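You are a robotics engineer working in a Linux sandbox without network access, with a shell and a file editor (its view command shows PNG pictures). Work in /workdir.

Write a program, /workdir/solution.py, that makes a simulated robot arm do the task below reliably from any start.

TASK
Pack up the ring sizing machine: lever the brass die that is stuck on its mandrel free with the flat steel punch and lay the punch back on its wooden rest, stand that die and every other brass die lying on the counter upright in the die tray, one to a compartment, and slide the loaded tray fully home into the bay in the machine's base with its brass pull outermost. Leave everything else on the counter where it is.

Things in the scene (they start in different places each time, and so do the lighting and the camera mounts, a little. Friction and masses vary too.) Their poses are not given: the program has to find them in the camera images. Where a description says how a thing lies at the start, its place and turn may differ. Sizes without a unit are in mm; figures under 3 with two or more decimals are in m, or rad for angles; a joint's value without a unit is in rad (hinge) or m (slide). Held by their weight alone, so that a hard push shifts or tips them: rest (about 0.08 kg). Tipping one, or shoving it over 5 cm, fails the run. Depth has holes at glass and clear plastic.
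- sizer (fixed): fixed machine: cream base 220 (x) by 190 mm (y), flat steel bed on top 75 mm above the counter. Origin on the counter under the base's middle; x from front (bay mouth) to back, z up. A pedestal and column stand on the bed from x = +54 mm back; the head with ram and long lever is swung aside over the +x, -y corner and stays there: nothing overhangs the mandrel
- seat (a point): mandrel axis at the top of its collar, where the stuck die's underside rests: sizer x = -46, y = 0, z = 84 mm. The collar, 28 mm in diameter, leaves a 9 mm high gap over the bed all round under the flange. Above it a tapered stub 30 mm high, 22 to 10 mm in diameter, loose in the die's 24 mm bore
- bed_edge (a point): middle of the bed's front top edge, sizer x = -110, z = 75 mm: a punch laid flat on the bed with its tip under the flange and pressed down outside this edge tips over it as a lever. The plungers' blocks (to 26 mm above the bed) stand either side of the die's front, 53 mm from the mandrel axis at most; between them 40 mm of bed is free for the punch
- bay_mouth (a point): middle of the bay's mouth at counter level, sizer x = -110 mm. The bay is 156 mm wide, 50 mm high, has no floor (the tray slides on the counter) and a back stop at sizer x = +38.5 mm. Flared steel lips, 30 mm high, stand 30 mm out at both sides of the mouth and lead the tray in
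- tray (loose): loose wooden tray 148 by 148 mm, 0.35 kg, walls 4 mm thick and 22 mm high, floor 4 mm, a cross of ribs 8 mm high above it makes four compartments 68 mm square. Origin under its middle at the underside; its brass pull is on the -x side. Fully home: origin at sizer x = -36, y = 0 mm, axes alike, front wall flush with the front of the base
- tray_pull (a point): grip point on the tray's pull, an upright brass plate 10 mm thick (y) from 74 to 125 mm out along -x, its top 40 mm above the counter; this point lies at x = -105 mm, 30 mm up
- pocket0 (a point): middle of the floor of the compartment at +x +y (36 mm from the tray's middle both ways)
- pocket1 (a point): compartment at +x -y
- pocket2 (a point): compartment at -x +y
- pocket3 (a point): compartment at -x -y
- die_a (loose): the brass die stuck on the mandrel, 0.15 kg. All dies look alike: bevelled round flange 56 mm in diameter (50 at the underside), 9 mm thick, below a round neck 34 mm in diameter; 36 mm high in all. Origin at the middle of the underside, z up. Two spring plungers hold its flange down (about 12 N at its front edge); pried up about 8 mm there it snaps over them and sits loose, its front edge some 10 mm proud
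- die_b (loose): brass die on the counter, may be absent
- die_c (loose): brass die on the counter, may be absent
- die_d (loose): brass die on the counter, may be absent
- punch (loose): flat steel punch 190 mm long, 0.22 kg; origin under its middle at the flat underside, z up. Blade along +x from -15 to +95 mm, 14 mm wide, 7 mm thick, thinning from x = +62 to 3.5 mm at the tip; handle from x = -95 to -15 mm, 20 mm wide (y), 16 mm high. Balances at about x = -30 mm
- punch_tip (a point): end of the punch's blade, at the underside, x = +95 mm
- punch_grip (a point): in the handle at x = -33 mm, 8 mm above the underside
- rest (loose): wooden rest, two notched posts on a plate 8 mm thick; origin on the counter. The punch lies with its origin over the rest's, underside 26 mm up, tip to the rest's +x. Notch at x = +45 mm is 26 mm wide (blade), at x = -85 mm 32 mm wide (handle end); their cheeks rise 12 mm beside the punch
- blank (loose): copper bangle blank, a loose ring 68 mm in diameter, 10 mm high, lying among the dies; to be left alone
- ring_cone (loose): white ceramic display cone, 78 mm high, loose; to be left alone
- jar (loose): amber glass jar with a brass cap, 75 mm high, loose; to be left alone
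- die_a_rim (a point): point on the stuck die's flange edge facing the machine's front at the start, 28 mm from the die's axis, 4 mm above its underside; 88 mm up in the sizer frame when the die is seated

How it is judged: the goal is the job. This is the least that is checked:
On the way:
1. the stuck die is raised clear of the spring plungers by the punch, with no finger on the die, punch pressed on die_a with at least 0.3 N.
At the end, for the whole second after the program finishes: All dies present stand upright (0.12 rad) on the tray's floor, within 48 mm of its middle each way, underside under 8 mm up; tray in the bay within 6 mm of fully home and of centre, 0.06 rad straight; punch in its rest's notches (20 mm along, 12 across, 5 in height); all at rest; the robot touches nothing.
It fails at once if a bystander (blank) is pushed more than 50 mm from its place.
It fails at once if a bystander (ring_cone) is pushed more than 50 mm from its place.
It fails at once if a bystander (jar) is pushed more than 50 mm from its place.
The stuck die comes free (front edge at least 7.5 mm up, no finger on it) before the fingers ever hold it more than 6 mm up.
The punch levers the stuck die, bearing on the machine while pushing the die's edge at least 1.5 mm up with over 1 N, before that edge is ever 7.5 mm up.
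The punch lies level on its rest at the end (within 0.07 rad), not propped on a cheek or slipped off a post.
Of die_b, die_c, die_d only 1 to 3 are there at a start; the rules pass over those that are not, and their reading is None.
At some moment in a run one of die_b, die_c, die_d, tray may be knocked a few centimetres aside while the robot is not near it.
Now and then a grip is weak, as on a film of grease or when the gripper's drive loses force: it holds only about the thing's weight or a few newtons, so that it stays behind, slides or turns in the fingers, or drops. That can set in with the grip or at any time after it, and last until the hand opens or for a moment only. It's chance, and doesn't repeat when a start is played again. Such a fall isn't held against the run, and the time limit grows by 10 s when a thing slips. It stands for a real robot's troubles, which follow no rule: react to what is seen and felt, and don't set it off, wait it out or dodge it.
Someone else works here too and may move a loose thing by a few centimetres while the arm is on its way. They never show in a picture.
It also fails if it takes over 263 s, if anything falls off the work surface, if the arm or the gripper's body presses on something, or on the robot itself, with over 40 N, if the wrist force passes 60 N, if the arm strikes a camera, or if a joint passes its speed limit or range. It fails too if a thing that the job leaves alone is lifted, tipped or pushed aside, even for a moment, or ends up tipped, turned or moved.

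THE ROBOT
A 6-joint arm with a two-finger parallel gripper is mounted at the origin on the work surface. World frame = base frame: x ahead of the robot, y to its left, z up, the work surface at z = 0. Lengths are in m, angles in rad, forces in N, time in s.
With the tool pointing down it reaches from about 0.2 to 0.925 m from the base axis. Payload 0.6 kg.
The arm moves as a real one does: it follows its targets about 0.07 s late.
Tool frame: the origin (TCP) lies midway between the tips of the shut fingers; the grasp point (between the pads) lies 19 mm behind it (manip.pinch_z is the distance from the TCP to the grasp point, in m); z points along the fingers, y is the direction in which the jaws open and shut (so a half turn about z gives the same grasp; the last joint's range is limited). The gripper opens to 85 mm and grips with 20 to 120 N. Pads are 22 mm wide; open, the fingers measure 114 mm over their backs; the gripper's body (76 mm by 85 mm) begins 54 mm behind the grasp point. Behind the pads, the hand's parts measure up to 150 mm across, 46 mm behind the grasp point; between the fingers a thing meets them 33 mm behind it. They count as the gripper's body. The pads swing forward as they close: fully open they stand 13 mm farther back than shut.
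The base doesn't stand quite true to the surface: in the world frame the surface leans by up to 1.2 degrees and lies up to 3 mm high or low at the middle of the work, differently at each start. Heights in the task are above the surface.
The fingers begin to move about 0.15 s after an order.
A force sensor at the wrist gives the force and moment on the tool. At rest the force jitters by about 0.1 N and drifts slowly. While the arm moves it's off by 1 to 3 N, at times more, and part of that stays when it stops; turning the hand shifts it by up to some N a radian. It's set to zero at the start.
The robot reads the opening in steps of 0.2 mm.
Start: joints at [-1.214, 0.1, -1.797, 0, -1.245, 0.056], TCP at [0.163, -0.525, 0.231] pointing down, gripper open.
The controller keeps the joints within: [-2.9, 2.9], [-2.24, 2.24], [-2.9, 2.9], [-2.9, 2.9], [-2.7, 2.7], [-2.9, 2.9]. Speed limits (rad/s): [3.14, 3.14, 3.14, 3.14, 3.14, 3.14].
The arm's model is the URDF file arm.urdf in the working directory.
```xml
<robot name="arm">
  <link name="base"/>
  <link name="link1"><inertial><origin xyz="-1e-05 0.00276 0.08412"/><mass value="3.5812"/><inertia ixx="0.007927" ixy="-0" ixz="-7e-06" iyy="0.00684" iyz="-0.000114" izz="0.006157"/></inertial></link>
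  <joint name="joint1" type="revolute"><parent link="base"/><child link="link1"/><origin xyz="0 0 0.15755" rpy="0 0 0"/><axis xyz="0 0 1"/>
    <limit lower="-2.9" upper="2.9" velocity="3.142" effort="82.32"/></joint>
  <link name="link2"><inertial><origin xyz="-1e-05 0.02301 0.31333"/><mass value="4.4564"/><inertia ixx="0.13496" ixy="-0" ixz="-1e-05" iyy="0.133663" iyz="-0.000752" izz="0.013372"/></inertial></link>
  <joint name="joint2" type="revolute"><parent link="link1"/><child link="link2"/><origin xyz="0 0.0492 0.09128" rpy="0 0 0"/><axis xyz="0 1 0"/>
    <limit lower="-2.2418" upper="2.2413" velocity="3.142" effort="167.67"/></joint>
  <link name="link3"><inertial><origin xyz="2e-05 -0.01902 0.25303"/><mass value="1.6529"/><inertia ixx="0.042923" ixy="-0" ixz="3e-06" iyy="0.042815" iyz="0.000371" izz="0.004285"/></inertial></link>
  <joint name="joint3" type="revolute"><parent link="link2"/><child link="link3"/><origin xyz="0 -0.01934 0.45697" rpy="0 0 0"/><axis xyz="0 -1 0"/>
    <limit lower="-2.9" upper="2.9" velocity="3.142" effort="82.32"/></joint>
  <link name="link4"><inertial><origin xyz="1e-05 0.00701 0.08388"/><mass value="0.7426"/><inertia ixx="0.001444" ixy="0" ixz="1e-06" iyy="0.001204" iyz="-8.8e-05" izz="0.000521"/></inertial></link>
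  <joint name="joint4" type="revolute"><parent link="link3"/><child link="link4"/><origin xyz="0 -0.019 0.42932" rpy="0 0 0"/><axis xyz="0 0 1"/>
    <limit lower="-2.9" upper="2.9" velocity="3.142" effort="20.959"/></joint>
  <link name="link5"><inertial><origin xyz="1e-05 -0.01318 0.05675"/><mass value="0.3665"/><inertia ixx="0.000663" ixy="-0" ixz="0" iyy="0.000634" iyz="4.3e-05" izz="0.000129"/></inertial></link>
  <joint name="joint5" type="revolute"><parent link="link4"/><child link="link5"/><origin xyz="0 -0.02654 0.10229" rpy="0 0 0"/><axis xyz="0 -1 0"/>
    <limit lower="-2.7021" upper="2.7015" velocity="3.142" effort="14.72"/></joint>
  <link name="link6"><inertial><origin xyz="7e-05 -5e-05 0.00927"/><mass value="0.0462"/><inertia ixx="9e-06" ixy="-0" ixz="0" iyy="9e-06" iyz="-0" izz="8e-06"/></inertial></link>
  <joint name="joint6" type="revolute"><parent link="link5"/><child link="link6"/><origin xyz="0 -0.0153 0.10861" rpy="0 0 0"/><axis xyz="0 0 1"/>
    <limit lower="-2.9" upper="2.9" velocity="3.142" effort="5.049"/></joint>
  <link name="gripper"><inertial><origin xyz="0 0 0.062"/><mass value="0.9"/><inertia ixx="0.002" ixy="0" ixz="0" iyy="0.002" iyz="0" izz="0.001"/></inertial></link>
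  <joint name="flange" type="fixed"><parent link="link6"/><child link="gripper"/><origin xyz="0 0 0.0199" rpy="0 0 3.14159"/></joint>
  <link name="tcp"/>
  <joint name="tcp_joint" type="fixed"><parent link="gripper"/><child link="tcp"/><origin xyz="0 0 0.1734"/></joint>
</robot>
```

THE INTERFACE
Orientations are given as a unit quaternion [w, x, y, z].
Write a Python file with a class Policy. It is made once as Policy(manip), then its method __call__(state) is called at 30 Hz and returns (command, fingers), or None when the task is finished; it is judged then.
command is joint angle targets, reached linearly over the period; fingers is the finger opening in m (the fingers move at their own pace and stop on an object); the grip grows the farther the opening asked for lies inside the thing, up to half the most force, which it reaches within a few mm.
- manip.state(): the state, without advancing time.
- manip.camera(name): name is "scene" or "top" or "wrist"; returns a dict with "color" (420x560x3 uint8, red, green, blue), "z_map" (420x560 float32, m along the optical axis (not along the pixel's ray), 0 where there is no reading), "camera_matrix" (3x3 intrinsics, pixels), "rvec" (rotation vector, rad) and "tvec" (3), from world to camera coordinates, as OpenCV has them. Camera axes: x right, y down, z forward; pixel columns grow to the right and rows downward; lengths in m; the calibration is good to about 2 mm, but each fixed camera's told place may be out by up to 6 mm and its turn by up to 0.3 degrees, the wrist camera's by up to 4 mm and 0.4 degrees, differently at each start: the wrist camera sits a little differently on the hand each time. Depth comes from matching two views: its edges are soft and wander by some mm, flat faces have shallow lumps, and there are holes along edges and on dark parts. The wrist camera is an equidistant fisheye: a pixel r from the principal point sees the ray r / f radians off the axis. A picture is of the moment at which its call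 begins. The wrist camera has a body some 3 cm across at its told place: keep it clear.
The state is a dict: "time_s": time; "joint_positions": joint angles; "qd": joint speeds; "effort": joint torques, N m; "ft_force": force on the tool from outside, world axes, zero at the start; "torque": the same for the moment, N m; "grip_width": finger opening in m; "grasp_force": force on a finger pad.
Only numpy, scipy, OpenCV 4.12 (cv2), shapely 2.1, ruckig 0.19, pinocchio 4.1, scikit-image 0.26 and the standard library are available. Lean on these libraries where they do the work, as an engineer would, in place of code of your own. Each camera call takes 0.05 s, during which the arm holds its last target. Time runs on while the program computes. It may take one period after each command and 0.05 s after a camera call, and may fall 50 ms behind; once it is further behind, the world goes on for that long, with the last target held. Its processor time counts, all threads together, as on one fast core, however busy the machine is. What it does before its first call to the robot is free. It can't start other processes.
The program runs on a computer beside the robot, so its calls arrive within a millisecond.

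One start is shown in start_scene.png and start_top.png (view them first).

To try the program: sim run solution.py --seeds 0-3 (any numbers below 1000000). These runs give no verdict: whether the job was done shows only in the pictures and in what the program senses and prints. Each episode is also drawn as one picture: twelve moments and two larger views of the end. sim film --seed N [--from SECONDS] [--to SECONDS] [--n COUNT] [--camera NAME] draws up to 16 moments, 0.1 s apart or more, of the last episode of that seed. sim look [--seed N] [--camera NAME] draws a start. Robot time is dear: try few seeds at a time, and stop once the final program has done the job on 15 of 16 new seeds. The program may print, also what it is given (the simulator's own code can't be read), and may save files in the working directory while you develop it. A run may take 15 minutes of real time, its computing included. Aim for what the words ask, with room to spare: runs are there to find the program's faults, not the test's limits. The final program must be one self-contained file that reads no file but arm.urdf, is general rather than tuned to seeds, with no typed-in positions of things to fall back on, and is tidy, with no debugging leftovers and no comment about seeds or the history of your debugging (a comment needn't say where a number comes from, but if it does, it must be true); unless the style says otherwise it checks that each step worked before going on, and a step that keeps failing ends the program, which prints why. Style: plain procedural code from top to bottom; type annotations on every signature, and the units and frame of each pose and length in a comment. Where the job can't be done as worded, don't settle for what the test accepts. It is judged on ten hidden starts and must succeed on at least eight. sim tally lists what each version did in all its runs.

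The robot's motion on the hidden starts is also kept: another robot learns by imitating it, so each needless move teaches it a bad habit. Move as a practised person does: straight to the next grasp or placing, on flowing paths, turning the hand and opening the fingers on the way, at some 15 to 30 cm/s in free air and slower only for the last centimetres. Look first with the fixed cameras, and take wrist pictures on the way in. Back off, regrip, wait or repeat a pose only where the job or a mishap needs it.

View /workdir/start_scene.png

View /workdir/start_top.png

```bash
cd /workdir; ls -la; cat arm.urdf | head -50; sim --help; sim run --help; sim film --help; sim look --help; nproc; which python python3; python3 -c "import matplotlib; print(matplotlib.__version__)"
```

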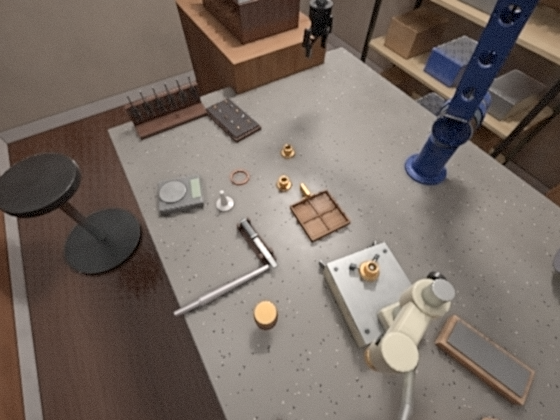

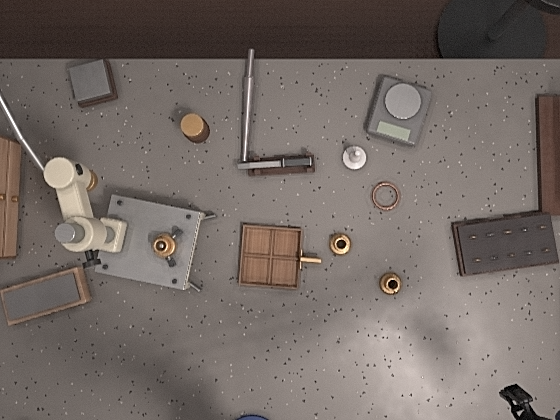

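```text
total 700
drwxr-xr-x  3 agent agent   4096 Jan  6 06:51 .
drwxr-xr-x 23 root  root    4096 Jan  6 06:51 ..
-rw-r--r--  1 agent agent   3026 Jan  1  1970 arm.urdf
drwxr-xr-x  2 agent agent   4096 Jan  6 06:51 pics
-rw-r--r--  1 agent agent 355570 Jan  1  1970 start_scene.png
-rw-r--r--  1 agent agent 340091 Jan  1  1970 start_top.png
<robot name="arm">
  <link name="base"/>
  <link name="link1"><inertial><origin xyz="-1e-05 0.00276 0.08412"/><mass value="3.5812"/><inertia ixx="0.007927" ixy="-0" ixz="-7e-06" iyy="0.00684" iyz="-0.000114" izz="0.006157"/></inertial></link>
  <joint name="joint1" type="revolute"><parent link="base"/><child link="link1"/><origin xyz="0 0 0.15755" rpy="0 0 0"/><axis xyz="0 0 1"/>
    <limit lower="-2.9" upper="2.9" velocity="3.142" effort="82.32"/></joint>
  <link name="link2"><inertial><origin xyz="-1e-05 0.02301 0.31333"/><mass value="4.4564"/><inertia ixx="0.13496" ixy="-0" ixz="-1e-05" iyy="0.133663" iyz="-0.000752" izz="0.013372"/></inertial></link>
  <joint name="joint2" type="revolute"><parent link="link1"/><child link="link2"/><origin xyz="0 0.0492 0.09128" rpy="0 0 0"/><axis xyz="0 1 0"/>
    <limit lower="-2.2418" upper="2.2413" velocity="3.142" effort="167.67"/></joint>
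  <link name="link3"><inertial><origin xyz="2e-05 -0.01902 0.25303"/><mass value="1.6529"/><inertia ixx="0.042923" ixy="-0" ixz="3e-06" iyy="0.042815" iyz="0.000371" izz="0.004285"/></inertial></link>
  <joint name="joint3" type="revolute"><parent link="link2"/><child link="link3"/><origin xyz="0 -0.01934 0.45697" rpy="0 0 0"/><axis xyz="0 -1 0"/>
    <limit lower="-2.9" upper="2.9" velocity="3.142" effort="82.32"/></joint>
  <link name="link4"><inertial><origin xyz="1e-05 0.00701 0.08388"/><mass value="0.7426"/><inertia ixx="0.001444" ixy="0" ixz="1e-06" iyy="0.001204" iyz="-8.8e-05" izz="0.000521"/></inertial></link>
  <joint name="joint4" type="revolute"><parent link="link3"/><child link="link4"/><origin xyz="0 -0.019 0.42932" rpy="0 0 0"/><axis xyz="0 0 1"/>
    <limit lower="-2.9" upper="2.9" velocity="3.142" effort="20.959"/></joint>
  <link name="link5"><inertial><origin xyz="1e-05 -0.01318 0.05675"/><mass value="0.3665"/><inertia ixx="0.000663" ixy="-0" ixz="0" iyy="0.000634" iyz="4.3e-05" izz="0.000129"/></inertial></link>
  <joint name="joint5" type="revolute"><parent link="link4"/><child link="link5"/><origin xyz="0 -0.02654 0.10229" rpy="0 0 0"/><axis xyz="0 -1 0"/>
    <limit lower="-2.7021" upper="2.7015" velocity="3.142" effort="14.72"/></joint>
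  <link name="link6"><inertial><origin xyz="7e-05 -5e-05 0.00927"/><mass value="0.0462"/><inertia ixx="9e-06" ixy="-0" ixz="0" iyy="9e-06" iyz="-0" izz="8e-06"/></inertial></link>
  <joint name="joint6" type="revolute"><parent link="link5"/><child link="link6"/><origin xyz="0 -0.0153 0.10861" rpy="0 0 0"/><axis xyz="0 0 1"/>
    <limit lower="-2.9" upper="2.9" velocity="3.142" effort="5.049"/></joint>
  <link name="gripper"><inertial><origin xyz="0 0 0.062"/><mass value="0.9"/><inertia ixx="0.002" ixy="0" ixz="0" iyy="0.002" iyz="0" izz="0.001"/></inertial></link>
  <joint name="flange" type="fixed"><parent link="link6"/><child link="gripper"/><origin xyz="0 0 0.0199" rpy="0 0 3.14159"/></joint>
  <link name="tcp"/>
  <joint name="tcp_joint" type="fixed"><parent link="gripper"/><child link="tcp"/><origin xyz="0 0 0.1734"/></joint>
</robot>usage: sim [-h] {run,look,film,tally} ...

positional arguments:
  {run,look,film,tally}

options:
  -h, --help            show this help message and exit
usage: sim run [-h] [--seeds SEEDS] [--film] program

positional arguments:
  program

options:
  -h, --help     show this help message and exit
  --seeds SEEDS
  --film
usage: sim film [-h] [--seed SEED] [--from START] [--to STOP] [--n N]
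                [--camera CAMERA]

options:
  -h, --help       show this help message and exit
  --seed SEED
  --from START
  --to STOP
  --n N
  --camera CAMERA
usage: sim look [-h] [--seed SEED] [--camera CAMERA]

options:
  -h, --help       show this help message and exit
  --seed SEED
  --camera CAMERA
4
/bin/python
/bin/python3
Traceback (most recent call last):
  File "<string>", line 1, in <module>
    import matplotlib; print(matplotlib.__version__)
    ^^^^^^^^^^^^^^^^^
ModuleNotFoundError: No module named 'matplotlib'
```

```bash
cd /workdir; ls pics; mkdir -p dev data; cat > dev/cap.py <<'E'
import numpy as np, pickle, os, time
class Policy:
    def __init__(s, manip):
        s.m=manip
        print([a for a in dir(manip) if not a.startswith('_')], manip.pinch_z)
    def __call__(s, st):
        d={n:s.m.camera(n) for n in ('scene','top','wrist')}
        d['state']=st
        k=len(os.listdir('/workdir/data'))
        pickle.dump(d,open(f'/workdir/data/start_{k}.pkl','wb'))
        print(k,st)
        for n in ('scene','top','wrist'): print(n,d[n]['camera_matrix'],d[n]['rvec'],d[n]['tvec'])
        return None
E
time sim run dev/cap.py --seeds 0-1; ls data pics; sim tally; python -V; pip list 2>/dev/null
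```

```text
seed 0: ran (1.45 s)
  peaks (forces smoothed over 0.04 s; joint_speed as a share of its limit): {'wrist_N': 0.03, 'joint_speed': 0.0}
  printed:
    ['Unreachable', 'camera', 'pinch_z', 'state'] 0.0187
    0 {'time_s': 0.0, 'joint_positions': array([-1.21359878e+00,  9.98100982e-02, -1.79711303e+00,  6.58521493e-05,
           -1.24475418e+00,  5.63921675e-02]), 'qd': array([ 0.00019597, -0.00041272, -0.00051691, -0.00011694, -0.00075742,
           -0.00039776]), 'effort': array([-6.68897671e-02, -1.87581057e+01,  1.48929638e+01, -4.79672335e-01,
            3.49916043e-02,  1.08647996e-02]), 'ft_force': array([0., 0., 0.]), 'torque': array([-3.26394619e-05, -4.59247656e-04,  2.77803683e-04]), 'grasp_force': 0.0, 'grip_width': 0.085312}
    scene [[280.56330104   0.         275.20110903]
     [  0.         280.56330104 210.1295129 ]
     [  0.           0.           1.        ]] [ 0.84865349  2.75481228 -0.73372978] [ 0.5192796  -0.18470665  1.09439849]
    top [[484.89398232   0.         283.58891722]
     [  0.         484.89398232 205.12571108]
     [  0.           0.           1.        ]] [ 2.15958207 -2.17645447  0.0948176 ] [-0.08964657  0.59761904  1.16676159]
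    wrist [[342.80743854   0.         276.9993801 ]
     [  0.         342.80743854 212.31760277]
     [  0.           0.           1.        ]] [-0.4593178   3.02173631  0.48197274] [0.00377586 0.48235453 0.5511151 ]
seed 1: ran (1.45 s)
  peaks (forces smoothed over 0.04 s; joint_speed as a share of its limit): {'wrist_N': 0.03, 'joint_speed': 0.0}
  printed:
    ['Unreachable', 'camera', 'pinch_z', 'state'] 0.0187
    1 {'time_s': 0.0, 'joint_positions': array([-1.21361249e+00,  9.98134997e-02, -1.79711813e+00,  4.75691196e-05,
           -1.24474924e+00,  5.64017565e-02]), 'qd': array([-2.38207736e-04,  5.22338060e-05,  4.71928672e-06,  7.83210038e-05,
            5.02613329e-04,  5.91171542e-04]), 'effort': array([  0.28831259, -18.93041194,  14.86677508,  -0.4370107 ,
             0.05407498,   0.02529156]), 'ft_force': array([0., 0., 0.]), 'torque': array([0.00532294, 0.00354842, 0.00200574]), 'grasp_force': 0.0, 'grip_width': 0.085312}
    scene [[280.56330104   0.         275.20110903]
     [  0.         280.56330104 210.1295129 ]
     [  0.           0.           1.        ]] [ 0.9066625   2.71378269 -0.74162686] [ 0.50239086 -0.21593682  1.06804964]
    top [[484.89398232   0.         283.58891722]
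     [  0.         484.89398232 205.12571108]
     [  0.           0.           1.        ]] [ 2.15334019 -2.19725816  0.09682471] [-0.0672311   0.59491339  1.18974793]
    wrist [[342.80743854   0.         276.9993801 ]
     [  0.         342.80743854 212.31760277]
     [  0.           0.           1.        ]] [-0.45929413  3.02173058  0.48196213] [0.0037667  0.48235749 0.55111407]
2 run
data:
start_0.pkl
start_1.pkl

pics:
version 1, dev/cap.py: 2 runs, on seeds 0-1; peak wrist force 0 N, highest fall 0 mm, largest shift of a thing to be left alone 0 mm
The program as it stands hasn't run.
Python 3.13.15

real	0m6.634s
user	0m0.030s
sys	0m0.008s
```

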